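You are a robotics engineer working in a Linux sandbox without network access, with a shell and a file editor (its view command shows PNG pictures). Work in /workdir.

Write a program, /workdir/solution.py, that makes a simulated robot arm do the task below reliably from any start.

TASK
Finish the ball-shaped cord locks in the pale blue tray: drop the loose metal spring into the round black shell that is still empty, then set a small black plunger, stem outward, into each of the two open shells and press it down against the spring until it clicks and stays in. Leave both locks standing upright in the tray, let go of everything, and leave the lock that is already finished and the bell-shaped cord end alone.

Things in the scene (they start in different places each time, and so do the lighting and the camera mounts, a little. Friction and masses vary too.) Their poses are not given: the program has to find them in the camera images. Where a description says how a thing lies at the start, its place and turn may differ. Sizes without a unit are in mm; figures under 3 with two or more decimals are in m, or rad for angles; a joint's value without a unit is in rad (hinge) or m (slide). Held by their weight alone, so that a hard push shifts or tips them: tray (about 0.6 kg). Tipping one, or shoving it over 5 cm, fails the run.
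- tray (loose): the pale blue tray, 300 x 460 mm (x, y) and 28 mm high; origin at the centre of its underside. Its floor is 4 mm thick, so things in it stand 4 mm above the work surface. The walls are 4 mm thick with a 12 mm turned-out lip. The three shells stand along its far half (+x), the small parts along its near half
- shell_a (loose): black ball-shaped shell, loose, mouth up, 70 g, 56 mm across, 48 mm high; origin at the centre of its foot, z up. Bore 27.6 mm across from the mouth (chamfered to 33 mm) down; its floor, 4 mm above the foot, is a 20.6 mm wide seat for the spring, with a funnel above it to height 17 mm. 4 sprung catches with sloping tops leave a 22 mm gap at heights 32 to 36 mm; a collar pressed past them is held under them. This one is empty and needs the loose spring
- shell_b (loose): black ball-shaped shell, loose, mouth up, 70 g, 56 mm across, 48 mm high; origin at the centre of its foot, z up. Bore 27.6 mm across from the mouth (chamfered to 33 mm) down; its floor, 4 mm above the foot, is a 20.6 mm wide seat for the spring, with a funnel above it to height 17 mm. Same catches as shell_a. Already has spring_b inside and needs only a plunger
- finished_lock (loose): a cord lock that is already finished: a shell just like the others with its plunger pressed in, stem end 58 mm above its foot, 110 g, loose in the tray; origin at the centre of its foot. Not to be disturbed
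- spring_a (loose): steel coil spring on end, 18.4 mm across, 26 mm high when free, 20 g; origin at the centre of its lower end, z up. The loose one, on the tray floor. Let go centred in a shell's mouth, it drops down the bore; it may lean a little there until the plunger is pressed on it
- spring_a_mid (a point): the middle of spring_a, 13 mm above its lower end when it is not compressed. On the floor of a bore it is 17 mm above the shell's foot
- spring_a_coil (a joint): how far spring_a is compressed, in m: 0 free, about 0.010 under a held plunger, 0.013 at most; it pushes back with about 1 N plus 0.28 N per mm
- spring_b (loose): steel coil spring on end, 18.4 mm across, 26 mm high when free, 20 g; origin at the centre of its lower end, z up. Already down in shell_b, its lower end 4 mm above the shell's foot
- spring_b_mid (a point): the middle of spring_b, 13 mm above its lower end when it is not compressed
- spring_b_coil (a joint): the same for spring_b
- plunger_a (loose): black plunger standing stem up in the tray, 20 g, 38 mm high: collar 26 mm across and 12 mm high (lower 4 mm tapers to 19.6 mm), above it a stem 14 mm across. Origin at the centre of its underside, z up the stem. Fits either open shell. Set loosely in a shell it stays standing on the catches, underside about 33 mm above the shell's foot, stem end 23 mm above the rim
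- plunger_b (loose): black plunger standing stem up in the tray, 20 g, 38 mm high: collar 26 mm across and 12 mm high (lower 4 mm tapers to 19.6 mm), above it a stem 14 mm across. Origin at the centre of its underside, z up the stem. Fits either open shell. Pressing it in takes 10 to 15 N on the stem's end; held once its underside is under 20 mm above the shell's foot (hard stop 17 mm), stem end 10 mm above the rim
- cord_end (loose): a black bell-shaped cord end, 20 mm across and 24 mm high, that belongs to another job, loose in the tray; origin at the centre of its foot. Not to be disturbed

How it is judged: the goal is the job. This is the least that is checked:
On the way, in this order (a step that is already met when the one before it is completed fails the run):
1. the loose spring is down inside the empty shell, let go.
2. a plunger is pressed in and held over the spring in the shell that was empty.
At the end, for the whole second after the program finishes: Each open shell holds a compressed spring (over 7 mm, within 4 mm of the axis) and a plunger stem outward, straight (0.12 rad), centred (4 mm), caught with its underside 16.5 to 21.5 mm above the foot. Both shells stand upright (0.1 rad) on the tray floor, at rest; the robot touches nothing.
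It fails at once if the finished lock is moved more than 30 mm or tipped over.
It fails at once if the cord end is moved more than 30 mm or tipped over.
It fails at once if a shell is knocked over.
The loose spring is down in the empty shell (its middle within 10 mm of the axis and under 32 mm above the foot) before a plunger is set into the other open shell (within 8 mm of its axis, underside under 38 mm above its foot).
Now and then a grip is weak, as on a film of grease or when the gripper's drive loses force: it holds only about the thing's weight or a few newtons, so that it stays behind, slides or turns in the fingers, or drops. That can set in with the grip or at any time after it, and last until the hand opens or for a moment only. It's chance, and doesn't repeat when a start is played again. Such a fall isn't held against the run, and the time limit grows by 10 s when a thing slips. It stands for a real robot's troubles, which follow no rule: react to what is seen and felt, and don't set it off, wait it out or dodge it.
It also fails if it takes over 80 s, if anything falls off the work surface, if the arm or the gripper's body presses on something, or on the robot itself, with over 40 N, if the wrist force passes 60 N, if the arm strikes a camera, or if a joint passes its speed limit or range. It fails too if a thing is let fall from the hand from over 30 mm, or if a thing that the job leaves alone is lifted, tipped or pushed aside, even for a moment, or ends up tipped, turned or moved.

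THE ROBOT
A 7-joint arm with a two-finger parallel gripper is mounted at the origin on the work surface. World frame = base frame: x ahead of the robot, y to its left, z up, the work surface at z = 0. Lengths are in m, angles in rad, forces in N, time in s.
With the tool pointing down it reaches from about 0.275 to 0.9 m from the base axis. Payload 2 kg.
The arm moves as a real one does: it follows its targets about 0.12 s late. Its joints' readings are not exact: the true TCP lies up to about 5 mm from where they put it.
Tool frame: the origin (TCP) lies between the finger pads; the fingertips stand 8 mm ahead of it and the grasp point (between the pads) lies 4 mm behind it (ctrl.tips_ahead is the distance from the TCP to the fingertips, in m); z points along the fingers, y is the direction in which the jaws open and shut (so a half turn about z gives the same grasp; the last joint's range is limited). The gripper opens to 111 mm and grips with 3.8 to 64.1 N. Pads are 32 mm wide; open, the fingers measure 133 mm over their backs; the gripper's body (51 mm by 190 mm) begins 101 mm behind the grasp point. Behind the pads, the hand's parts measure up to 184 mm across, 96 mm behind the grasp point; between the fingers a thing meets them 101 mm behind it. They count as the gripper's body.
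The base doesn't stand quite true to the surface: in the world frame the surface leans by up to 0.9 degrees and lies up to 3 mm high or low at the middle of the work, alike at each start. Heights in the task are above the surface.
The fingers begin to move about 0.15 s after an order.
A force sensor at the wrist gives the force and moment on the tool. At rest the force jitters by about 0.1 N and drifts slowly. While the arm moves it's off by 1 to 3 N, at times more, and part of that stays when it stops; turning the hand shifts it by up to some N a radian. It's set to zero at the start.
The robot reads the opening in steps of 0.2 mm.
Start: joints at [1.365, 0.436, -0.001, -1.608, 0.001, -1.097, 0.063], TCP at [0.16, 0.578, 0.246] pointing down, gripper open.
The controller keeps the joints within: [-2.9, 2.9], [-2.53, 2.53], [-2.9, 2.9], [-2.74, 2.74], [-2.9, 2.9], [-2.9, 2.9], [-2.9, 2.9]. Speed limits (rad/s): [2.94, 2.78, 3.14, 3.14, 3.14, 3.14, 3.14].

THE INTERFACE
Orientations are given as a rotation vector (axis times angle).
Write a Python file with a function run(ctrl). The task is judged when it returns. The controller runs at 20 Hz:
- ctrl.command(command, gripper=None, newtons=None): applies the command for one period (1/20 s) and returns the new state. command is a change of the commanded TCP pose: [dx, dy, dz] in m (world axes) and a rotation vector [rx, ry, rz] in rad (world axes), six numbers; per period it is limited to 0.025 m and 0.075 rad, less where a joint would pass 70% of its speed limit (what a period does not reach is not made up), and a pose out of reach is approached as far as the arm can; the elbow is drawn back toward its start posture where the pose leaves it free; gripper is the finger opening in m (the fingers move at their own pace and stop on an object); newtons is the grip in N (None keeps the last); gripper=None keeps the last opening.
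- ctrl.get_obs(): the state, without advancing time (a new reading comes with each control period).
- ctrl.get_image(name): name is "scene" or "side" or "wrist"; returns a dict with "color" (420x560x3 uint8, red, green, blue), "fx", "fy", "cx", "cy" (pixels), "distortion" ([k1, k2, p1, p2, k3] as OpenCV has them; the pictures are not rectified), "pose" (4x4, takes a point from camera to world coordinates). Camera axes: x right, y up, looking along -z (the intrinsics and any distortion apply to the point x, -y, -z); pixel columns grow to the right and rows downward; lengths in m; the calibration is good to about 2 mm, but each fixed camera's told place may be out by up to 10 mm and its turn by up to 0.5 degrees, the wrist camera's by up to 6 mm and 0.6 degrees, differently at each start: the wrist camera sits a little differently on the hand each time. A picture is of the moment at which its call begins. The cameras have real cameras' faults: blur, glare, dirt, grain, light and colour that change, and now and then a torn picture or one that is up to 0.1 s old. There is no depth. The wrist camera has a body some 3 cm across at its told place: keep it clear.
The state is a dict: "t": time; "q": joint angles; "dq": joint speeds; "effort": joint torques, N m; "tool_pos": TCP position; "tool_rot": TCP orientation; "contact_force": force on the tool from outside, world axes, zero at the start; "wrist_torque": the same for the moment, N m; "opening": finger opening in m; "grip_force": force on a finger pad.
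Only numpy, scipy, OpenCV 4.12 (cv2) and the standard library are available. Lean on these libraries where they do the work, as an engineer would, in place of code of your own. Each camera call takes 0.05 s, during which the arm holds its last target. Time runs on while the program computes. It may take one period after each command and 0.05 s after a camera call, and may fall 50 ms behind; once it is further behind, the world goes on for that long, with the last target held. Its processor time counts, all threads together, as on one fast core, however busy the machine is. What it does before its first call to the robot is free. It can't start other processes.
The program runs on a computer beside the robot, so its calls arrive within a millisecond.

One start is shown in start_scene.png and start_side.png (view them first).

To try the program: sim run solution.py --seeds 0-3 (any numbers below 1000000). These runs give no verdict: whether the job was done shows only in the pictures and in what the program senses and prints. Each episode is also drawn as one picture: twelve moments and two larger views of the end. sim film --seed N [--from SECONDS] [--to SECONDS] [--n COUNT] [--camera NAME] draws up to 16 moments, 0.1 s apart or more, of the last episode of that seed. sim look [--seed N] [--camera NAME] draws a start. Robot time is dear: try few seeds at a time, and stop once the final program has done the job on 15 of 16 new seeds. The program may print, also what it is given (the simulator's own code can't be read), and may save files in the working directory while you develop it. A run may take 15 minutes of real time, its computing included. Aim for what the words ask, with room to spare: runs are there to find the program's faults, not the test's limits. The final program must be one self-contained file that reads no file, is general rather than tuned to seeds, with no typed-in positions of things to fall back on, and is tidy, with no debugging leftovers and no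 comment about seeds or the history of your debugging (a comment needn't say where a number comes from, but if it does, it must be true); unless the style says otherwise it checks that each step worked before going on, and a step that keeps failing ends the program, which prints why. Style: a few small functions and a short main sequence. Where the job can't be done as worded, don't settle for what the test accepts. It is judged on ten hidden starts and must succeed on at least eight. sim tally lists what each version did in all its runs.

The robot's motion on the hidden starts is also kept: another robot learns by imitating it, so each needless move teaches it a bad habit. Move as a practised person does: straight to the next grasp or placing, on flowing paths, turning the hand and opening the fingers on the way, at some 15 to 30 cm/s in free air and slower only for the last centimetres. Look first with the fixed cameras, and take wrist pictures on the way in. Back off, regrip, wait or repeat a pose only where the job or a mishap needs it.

View /workdir/start_scene.png

View /workdir/start_side.png

```bash
cd /workdir; ls -la; sim --help; sim run --help; sim look --help; sim film --help; nproc; python3 -c "import cv2,scipy,numpy;print(cv2.__version__,scipy.__version__,numpy.__version__)"
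```

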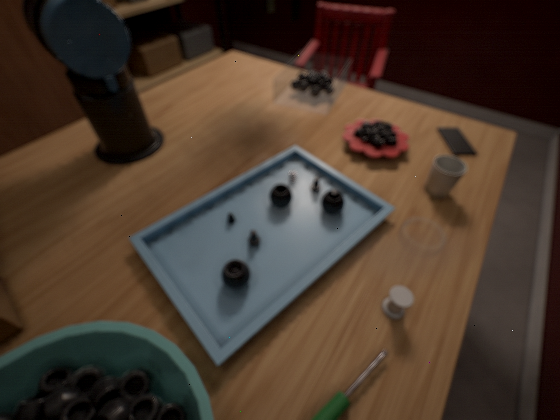

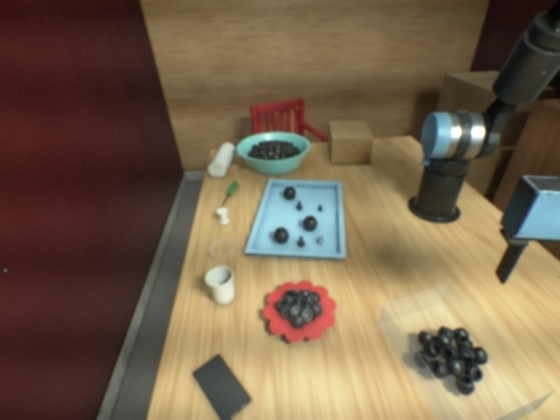

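```text
total 588
drwxr-xr-x  3 agent agent   4096 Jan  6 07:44 .
drwxr-xr-x 23 root  root    4096 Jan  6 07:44 ..
drwxr-xr-x  2 agent agent   4096 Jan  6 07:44 pics
-rw-r--r--  1 agent agent 292531 Jan  1  1970 start_scene.png
-rw-r--r--  1 agent agent 294307 Jan  1  1970 start_side.png
usage: sim [-h] {run,look,film,tally} ...

positional arguments:
  {run,look,film,tally}

options:
  -h, --help            show this help message and exit
usage: sim run [-h] [--seeds SEEDS] [--film] program

positional arguments:
  program

options:
  -h, --help     show this help message and exit
  --seeds SEEDS
  --film
usage: sim look [-h] [--seed SEED] [--camera CAMERA]

options:
  -h, --help       show this help message and exit
  --seed SEED
  --camera CAMERA
usage: sim film [-h] [--seed SEED] [--from START] [--to STOP] [--n N]
                [--camera CAMERA]

options:
  -h, --help       show this help message and exit
  --seed SEED
  --from START
  --to STOP
  --n N
  --camera CAMERA
4
4.12.0 1.16.1 2.3.5
```

```bash
cd /workdir; for s in 0 1 2; do sim look --seed $s; done; sim look --seed 0 --camera wrist; ls pics; sim tally
```

```text
picture: /workdir/pics/look_1.png
picture: /workdir/pics/look_2.png
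picture: /workdir/pics/look_3.png
picture: /workdir/pics/look_4.png
look_1.png
look_2.png
look_3.png
look_4.png
no runs yet
```

View /workdir/pics/look_1.png

View /workdir/pics/look_2.png

View /workdir/pics/look_3.png

View /workdir/pics/look_4.png

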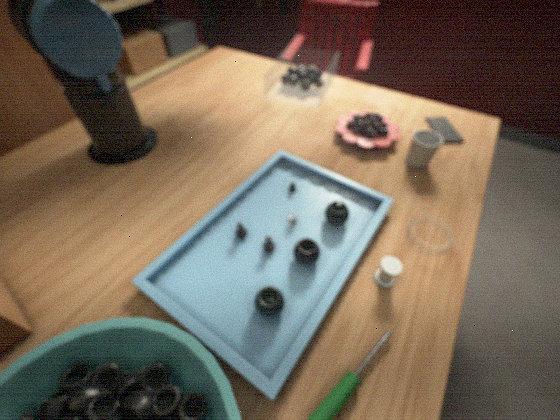

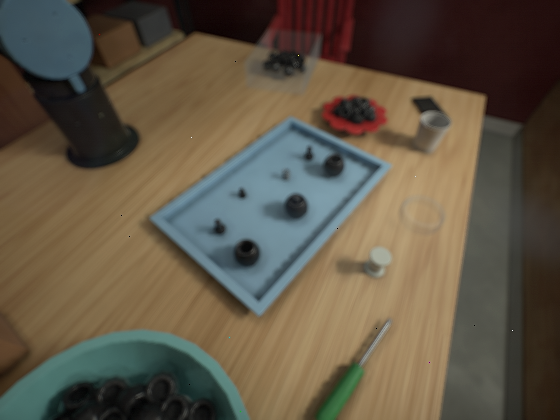

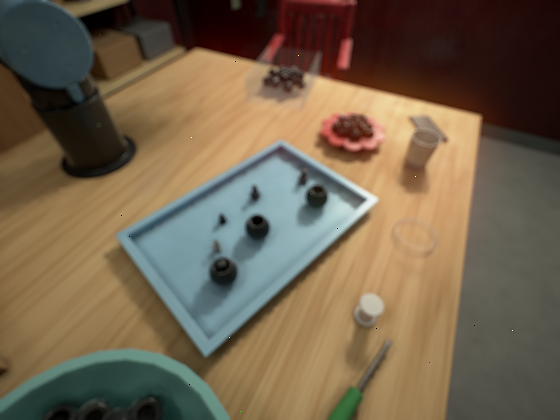

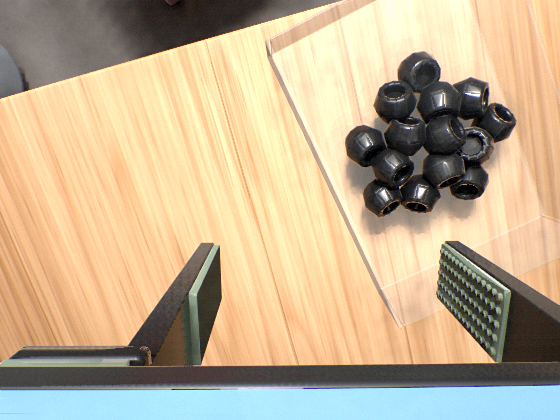

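```bash
cd /workdir; mkdir -p d; cat > probe.py <<'E'
import numpy as np, pickle, time, os
from scipy.spatial.transform import Rotation as R
np.set_printoptions(precision=4,suppress=True,linewidth=150)
def run(ctrl):
    o=ctrl.get_obs(); print(o, ctrl.tips_ahead, [a for a in dir(ctrl) if a[0]!='_'])
    ims={}
    for n in ['scene','side','wrist']:
        im=ctrl.get_image(n); ims[n]=im
        print(n,{k:v for k,v in im.items() if k!='color'})
    T=np.eye(4);T[:3,:3]=R.from_rotvec(o['tool_rot']).as_matrix();T[:3,3]=o['tool_pos']
    print(T); print(np.linalg.inv(T)@ims['wrist']['pose'])
    pickle.dump(ims,open('d/probe0.pkl','wb'))
E
sim run probe.py --seeds 0
```

```text
seed 0: ran (1.45 s)
  peaks (forces smoothed over 0.04 s; joint_speed as a share of its limit): {'wrist_N': 0.02, 'joint_speed': 0.0}
  printed:
    {'t': 0.0, 'q': array([ 1.3654,  0.4363, -0.0011, -1.6082,  0.0007, -1.0971,  0.063 ]), 'dq': array([-0.0028, -0.0011, -0.0025, -0.0001,  0.0016,  0.0045, -0.    ]), 'effort': array([ -0.2199, -44.6983,  -2.1091,  15.2563,  -0.7101,   0.0041,   0.0091]), 'tool_pos': array([0.1598, 0.5783, 0.2465]), 'tool_rot': array([-2.4999, -1.9025,  0.0003]), 'contact_force': array([0., 0., 0.]), 'wrist_torque': array([-0.0017, -0.0011, -0.0026]), 'grip_force': 0.0, 'opening': 0.111241} 0.008 ['MotionError', 'command', 'get_image', 'get_obs', 'tips_ahead']
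    scene {'fx': 288.98333333333335, 'fy': 288.98333333333335, 'cx': 279.5, 'cy': 209.5, 'distortion': array([-0.0033,  0.0014,  0.    ,  0.    ,  0.    ]), 'pose': array([[ 0.8537, -0.3883,  0.347 ,  0.7752],
           [ 0.5208,  0.6394, -0.5657, -0.3737],
           [-0.0022,  0.6637,  0.748 ,  0.5297],
           [ 0.    ,  0.    ,  0.    ,  1.    ]])}
    side {'fx': 303.8233333333334, 'fy': 303.8233333333334, 'cx': 294.96999999999997, 'cy': 212.74333333333334, 'distortion': array([0., 0., 0., 0., 0.]), 'pose': array([[-0.9943, -0.0587,  0.0892,  0.6651],
           [ 0.1067, -0.5816,  0.8064,  0.9306],
           [ 0.0045,  0.8113,  0.5846,  0.7198],
           [ 0.    ,  0.    ,  0.    ,  1.    ]])}
    wrist {'fx': 403.7425, 'fy': 403.72499999999997, 'cx': 280.58500000000004, 'cy': 214.41750000000002, 'distortion': array([ 0.0055, -0.0467, -0.0002, -0.0003,  0.0321]), 'pose': array([[ 0.9636,  0.2604,  0.0606,  0.1574],
           [-0.2673,  0.9379,  0.2211,  0.6555],
           [ 0.0007, -0.2293,  0.9734,  0.4358],
           [ 0.    ,  0.    ,  0.    ,  1.    ]])}
    [[ 0.2665  0.9638 -0.0002  0.1598]
     [ 0.9638 -0.2665 -0.      0.5783]
     [-0.0001 -0.0002 -1.      0.2465]
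     [ 0.      0.      0.      1.    ]]
    [[-0.0009  0.9734  0.2292  0.0737]
     [ 1.      0.0011 -0.0007 -0.0229]
     [-0.0009  0.2292 -0.9734 -0.1893]
     [ 0.      0.      0.      1.    ]]
1 run
```

```bash
cd /workdir; cat > probe.py <<'E'
import numpy as np, pickle, time, os, cv2
from scipy.spatial.transform import Rotation as R
np.set_printoptions(precision=4,suppress=True,linewidth=150)
def run(ctrl):
    o=ctrl.get_obs(); P=o['tool_pos'].copy(); Q=R.from_rotvec(o['tool_rot'])
    log=[]; tr=[]
    def snap(n,tag):
        o=ctrl.get_obs(); im=ctrl.get_image(n); im['obs']=o; im['name']=n; im['tag']=tag; log.append(im)
    def go(p,yaw,T,g=None,hold=8):
        nonlocal P,Q
        q=R.from_euler('z',yaw)*R.from_euler('x',np.pi); p=np.array(p)
        dp=p-P; dr=(q*Q.inv()).as_rotvec(); n=int(T*20); s0=0
        for i in range(n+hold):
            u=min(1,(i+1)/n); s=u*u*(3-2*u)
            o=ctrl.command(np.r_[dp,dr]*(s-s0),g); s0=s; tr.append((o,P+dp*s))
        P=p;Q=q
    for n in ['scene','side','wrist','scene','side']: snap(n,'start')
    go([.48,0,.24],0,3.); snap('wrist','over');snap('wrist','over')
    go([.48,0,.24],0,.3,.04,14); snap('wrist','over40')
    go([.48,0.08,.12],0,1.); snap('wrist','lowL')
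    go([.48,-0.08,.12],0,1.,.02); snap('wrist','lowR')
    go([.55,-0.0,.10],0,1.,.0); snap('wrist','lowC');snap('scene','end');snap('side','end')
    k=len([f for f in os.listdir('d') if f.startswith('p1_')])
    pickle.dump((log,tr),open('d/p1_%d_%d.pkl'%(k,os.getpid()),'wb'))
E
sim run probe.py --seeds 0-3; ls d
```

```text
seed 0: ran (10.55 s)
  peaks (forces smoothed over 0.04 s; joint_speed as a share of its limit): {'wrist_N': 1.04, 'joint_speed': 0.21}
seed 1: ran (10.55 s)
  peaks (forces smoothed over 0.04 s; joint_speed as a share of its limit): {'wrist_N': 1.04, 'joint_speed': 0.21}
seed 2: ran (10.55 s)
  peaks (forces smoothed over 0.04 s; joint_speed as a share of its limit): {'wrist_N': 1.04, 'joint_speed': 0.21}
seed 3: ran (10.55 s)
  peaks (forces smoothed over 0.04 s; joint_speed as a share of its limit): {'wrist_N': 1.04, 'joint_speed': 0.21}
seed 0 drawn, picture: /workdir/pics/film_5_0.png
seed 1 drawn, picture: /workdir/pics/film_5_1.png
seed 2 drawn, picture: /workdir/pics/film_5_2.png
seed 3 drawn, picture: /workdir/pics/film_5_3.png
4 run
p1_0_1292.pkl
p1_1_1293.pkl
p1_2_1290.pkl
p1_3_1297.pkl
probe0.pkl
```

```bash
cd /workdir; cat > v.py <<'E'
import pickle,glob,cv2,numpy as np
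from scipy.spatial.transform import Rotation as R
np.set_printoptions(precision=4,suppress=True,linewidth=150)
def save(n,a): cv2.imwrite('pics/'+n+'.png',np.ascontiguousarray(a[...,::-1]) if a.ndim==3 else a)
def grid(ims,c):
    ims=list(ims)
    while len(ims)%c: ims.append(ims[0]*0)
    return np.vstack([np.hstack(ims[i:i+c]) for i in range(0,len(ims),c)])
def tool(o):
    T=np.eye(4);T[:3,:3]=R.from_rotvec(o['tool_rot']).as_matrix();T[:3,3]=o['tool_pos'];return T
E
python3 -c "
from v import *
L=[pickle.load(open(f,'rb')) for f in sorted(glob.glob('d/p1_*'))]
save('a',grid([im['color'] for l,_ in L for im in l if im['name']=='wrist' and im['tag'] in('over40','lowL','lowC')],3))
for l,tr in L:
  im=l[5];print(np.linalg.inv(tool(im['obs']))@im['pose'],im['fx'],im['cx'],im['cy'],[i['obs']['opening'] for i in l])
for o,p in L[0][1][::3]: print(round(o['t'],2),o['tool_pos'],(o['tool_pos']-p)*1000,o['contact_force'],o['opening'])
"
```

View /workdir/pics/a.png

```text
[[-0.0009  0.9734  0.2292  0.0737]
 [ 1.      0.0011 -0.0007 -0.0229]
 [-0.0009  0.2292 -0.9734 -0.1893]
 [ 0.      0.      0.      1.    ]] 403.7425 280.58500000000004 214.41750000000002 [0.111241, 0.111241, 0.111241, 0.111241, 0.111241, 0.111241, 0.111241, 0.039999, 0.039999, 0.020099000000000002, 0.000398, 0.000398, 0.000398]
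[[-0.0009  0.9734  0.2292  0.0737]
 [ 1.      0.0011 -0.0006 -0.023 ]
 [-0.0009  0.2292 -0.9734 -0.1893]
 [ 0.      0.      0.      1.    ]] 403.7425 280.58500000000004 214.41750000000002 [0.111241, 0.111241, 0.111241, 0.111241, 0.111241, 0.111241, 0.111241, 0.039999, 0.039999, 0.020099000000000002, 0.000398, 0.000398, 0.000398]
[[-0.0009  0.9734  0.2292  0.0737]
 [ 1.      0.0011 -0.0006 -0.0229]
 [-0.0009  0.2292 -0.9734 -0.1893]
 [ 0.      0.      0.      1.    ]] 403.7425 280.58500000000004 214.41750000000002 [0.111241, 0.111241, 0.111241, 0.111241, 0.111241, 0.111241, 0.111241, 0.039999, 0.039999, 0.020099000000000002, 0.000398, 0.000398, 0.000398]
[[-0.0009  0.9734  0.2292  0.0737]
 [ 1.      0.0011 -0.0007 -0.0229]
 [-0.0009  0.2292 -0.9734 -0.1893]
 [ 0.      0.      0.      1.    ]] 403.7425 280.58500000000004 214.41750000000002 [0.111241, 0.111241, 0.111241, 0.111241, 0.111241, 0.111241, 0.111241, 0.039999, 0.039999, 0.020099000000000002, 0.000398, 0.000398, 0.000398]
0.3 [0.1598 0.5783 0.2465] [-0.2563  0.4867  0.0093] [-0.1069  0.016  -0.0663] 0.111241
0.45 [0.1602 0.5776 0.2467] [-3.7213  6.6176  0.3275] [-0.1486  0.5595  0.3257] 0.111241
0.6 [0.1651 0.568  0.2461] [-6.8056 11.5014 -0.102 ] [-0.7571  0.3275 -0.2182] 0.111241
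0.75 [0.1749 0.551  0.2462] [-8.6361 15.5586  0.2332] [-1.1251  0.0827  0.5164] 0.111241
0.9 [0.1877 0.5281 0.2462] [-10.6427  19.4762   0.4948] [-0.5829  0.1252 -0.2822] 0.111241
1.05 [0.2034 0.4998 0.2459] [-12.5185  22.8923   0.5672] [-0.2208  0.4572 -0.0097] 0.111241
1.2 [0.2216 0.4669 0.2456] [-14.1807  25.8049   0.7257] [ 0.7182  1.1596 -0.5473] 0.111241
1.35 [0.2419 0.4301 0.2454] [-15.5196  28.0721   0.8727] [-0.3997  0.8379 -1.2488] 0.111241
1.5 [0.2638 0.3905 0.245 ] [-16.4505  29.7482   0.9704] [ 0.2849  1.1873 -0.1859] 0.111241
1.65 [0.2869 0.3488 0.2445] [-17.0019  30.7431   0.9625] [0.4947 0.9776 0.5473] 0.111241
1.8 [0.3106 0.3058 0.2441] [-17.3086  31.1249   1.0538] [-0.3228  0.3471 -0.3782] 0.111241
1.95 [0.3345 0.2626 0.2437] [-17.2522  30.8835   1.1195] [ 1.574   0.0375 -0.6166] 0.111241
2.1 [0.3581 0.2198 0.2436] [-16.8007  30.0014   1.5177] [ 0.1879 -0.1342  0.7346] 0.111241
2.25 [0.3802 0.1778 0.243 ] [-16.8231  27.8757   1.349 ] [ 0.6192 -0.3802  0.6094] 0.111241
2.4 [0.4023 0.1388 0.2425] [-15.149   25.8183   1.2379] [ 0.6003 -0.3434 -0.7942] 0.111241
2.55 [0.4221 0.1025 0.242 ] [-13.7192  22.7797   1.0835] [ 0.5109 -0.5611 -0.2049] 0.111241
2.7 [0.4398 0.0703 0.2415] [-11.889   19.0793   0.9531] [ 0.5171  0.0513 -0.9307] 0.111241
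2.85 [0.4547 0.0425 0.2412] [-9.7345 14.4457  0.8628] [ 0.8142 -1.2853  0.223 ] 0.111241
3.0 [0.4664 0.02   0.241 ] [-7.3105  8.5987  0.8786] [ 0.3155 -1.9259  0.1084] 0.111241
3.15 [0.4746 0.0054 0.2407] [-4.3951  3.4936  0.7052] [ 0.7917 -1.1318 -0.5919] 0.111241
3.3 [0.4791 0.0001 0.2402] [-0.9237  0.0595  0.1941] [ 0.6802 -0.8168 -0.2027] 0.111241
3.45 [0.4803 0.0004 0.2398] [ 0.3171  0.3871 -0.2457] [ 0.2586 -0.4567 -0.0733] 0.111241
3.6 [0.4801 0.001  0.2401] [0.0756 1.014  0.0633] [-0.0165 -0.2477 -0.2711] 0.111241
3.85 [0.48   0.     0.2402] [0.0112 0.0413 0.2462] [ 0.3221 -0.6284 -0.0532] 0.111241
4.0 [0.48   0.0003 0.2398] [-0.0248  0.2538 -0.1557] [-0.0094 -0.1961 -0.2643] 0.09333100000000001
4.15 [0.4801 0.0002 0.24  ] [0.0584 0.1507 0.0049] [ 0.1651 -0.1952 -0.0116] 0.051342000000000006
4.3 [ 0.4801 -0.0001  0.2401] [ 0.0797 -0.0961  0.0933] [ 0.4888 -0.3342 -0.0205] 0.040397
4.45 [ 0.4801 -0.      0.24  ] [ 0.0765 -0.0254  0.0256] [ 0.4771 -0.2529 -0.2081] 0.039999
4.6 [0.4801 0.     0.24  ] [0.0817 0.0002 0.0107] [ 0.5726 -0.2544 -0.1809] 0.039999
4.75 [0.4801 0.     0.24  ] [0.0804 0.0005 0.0179] [ 0.5123 -0.5489  0.1033] 0.039999
4.95 [0.4804 0.0004 0.2392] [ 0.382  -4.4252  6.5248] [ 0.6324 -0.6857  0.0271] 0.039999
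5.1 [0.4809 0.0069 0.2298] [  0.8857 -10.4146  15.6995] [-0.1924 -0.9488  0.1171] 0.039999
5.25 [0.4804 0.0207 0.2081] [  0.439  -13.3611  19.1475] [ 0.3681 -2.2518  0.5138] 0.039999
5.4 [0.4801 0.0383 0.1818] [  0.1448 -13.5641  19.5484] [-0.0289 -0.0967 -1.0343] 0.039999
5.55 [0.4798 0.056  0.1553] [ -0.1977 -11.5152  16.5321] [ 0.547  -0.0028  0.8711] 0.039999
5.7 [0.4793 0.0706 0.1331] [-0.6757 -7.1218  9.7207] [ 0.5139 -0.4514 -0.3173] 0.039999
5.85 [0.4792 0.0789 0.1207] [-0.8332 -1.0725  0.6827] [ 0.7268 -0.1642 -0.8605] 0.039999
6.0 [0.4797 0.0806 0.1195] [-0.3058  0.61   -0.4847] [ 0.9556 -0.3881  0.0622] 0.039999
6.15 [0.4803 0.0801 0.1203] [0.2738 0.1083 0.3289] [ 0.7198 -0.5244 -0.2243] 0.039999
6.35 [0.4802 0.0798 0.1202] [0.1898 4.2764 0.205 ] [ 0.6357 -0.0283  0.0242] 0.039999
6.5 [0.48   0.0721 0.1199] [-0.0009 17.1381 -0.1178] [-0.1648  0.4847 -0.2421] 0.025074000000000003
6.65 [0.48   0.0476 0.12  ] [ 0.0239 23.8887  0.0214] [ 1.169  -0.2314 -0.3532] 0.020298
6.8 [0.4801 0.0138 0.1202] [ 0.092  25.7168  0.2329] [ 0.1787 -0.511  -0.2537] 0.020099000000000002
6.95 [ 0.4796 -0.0224  0.1202] [-0.3502 23.0371  0.2465] [ 0.0872 -0.6824  0.4139] 0.020099000000000002
7.1 [ 0.4796 -0.0548  0.1208] [-0.4217 15.4444  0.8296] [ 0.6937 -0.5259  0.6181] 0.020099000000000002
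7.25 [ 0.4794 -0.0768  0.1208] [-0.6156  3.2132  0.774 ] [ 0.3381 -1.4009 -0.71  ] 0.020099000000000002
7.4 [ 0.4796 -0.0815  0.1202] [-0.4004 -1.5284  0.2417] [ 0.5246 -0.9066  0.1705] 0.020099000000000002
7.55 [ 0.4802 -0.0794  0.12  ] [ 0.2048  0.5533 -0.0126] [ 0.8385 -0.2384  0.0839] 0.020099000000000002
7.75 [ 0.4807 -0.0787  0.1198] [ 0.1442  0.7341 -0.0656] [ 0.6995 -0.2568 -0.2834] 0.020099000000000002
7.9 [ 0.4815 -0.0779  0.1197] [-5.755  -6.1841  1.7715] [ 0.0238 -0.5271  0.1431] 0.013731
8.05 [ 0.4905 -0.0691  0.118 ] [ -9.2013 -11.6687   3.6159] [ 0.2286 -0.529  -0.323 ] 0.0005970000000000001
8.2 [ 0.5042 -0.0527  0.1133] [-10.7745 -12.6589   3.2686] [-0.1747 -0.4653  0.2314] 0.000398
8.35 [ 0.5196 -0.0343  0.1083] [-10.6654 -11.7559   2.6928] [-0.0666 -1.4073  0.3787] 0.000398
8.5 [ 0.5343 -0.0174  0.1041] [-8.4631 -9.1264  2.0205] [ 0.8221 -0.0746 -0.0987] 0.000398
8.65 [ 0.5452 -0.005   0.1009] [-4.288  -4.3975  0.7685] [ 0.7728 -1.1862 -0.5138] 0.000398
8.8 [0.5497 0.0001 0.0996] [-0.2736  0.1469 -0.4212] [ 1.0058 -0.2551 -0.2283] 0.000398
8.95 [0.5499 0.0002 0.0996] [-0.0928  0.1625 -0.4313] [ 0.2032 -0.5749  0.0515] 0.000398
9.1 [ 0.5504 -0.0001  0.1   ] [ 0.356  -0.1046  0.0127] [ 0.3106 -0.5906 -0.0528] 0.000398
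```

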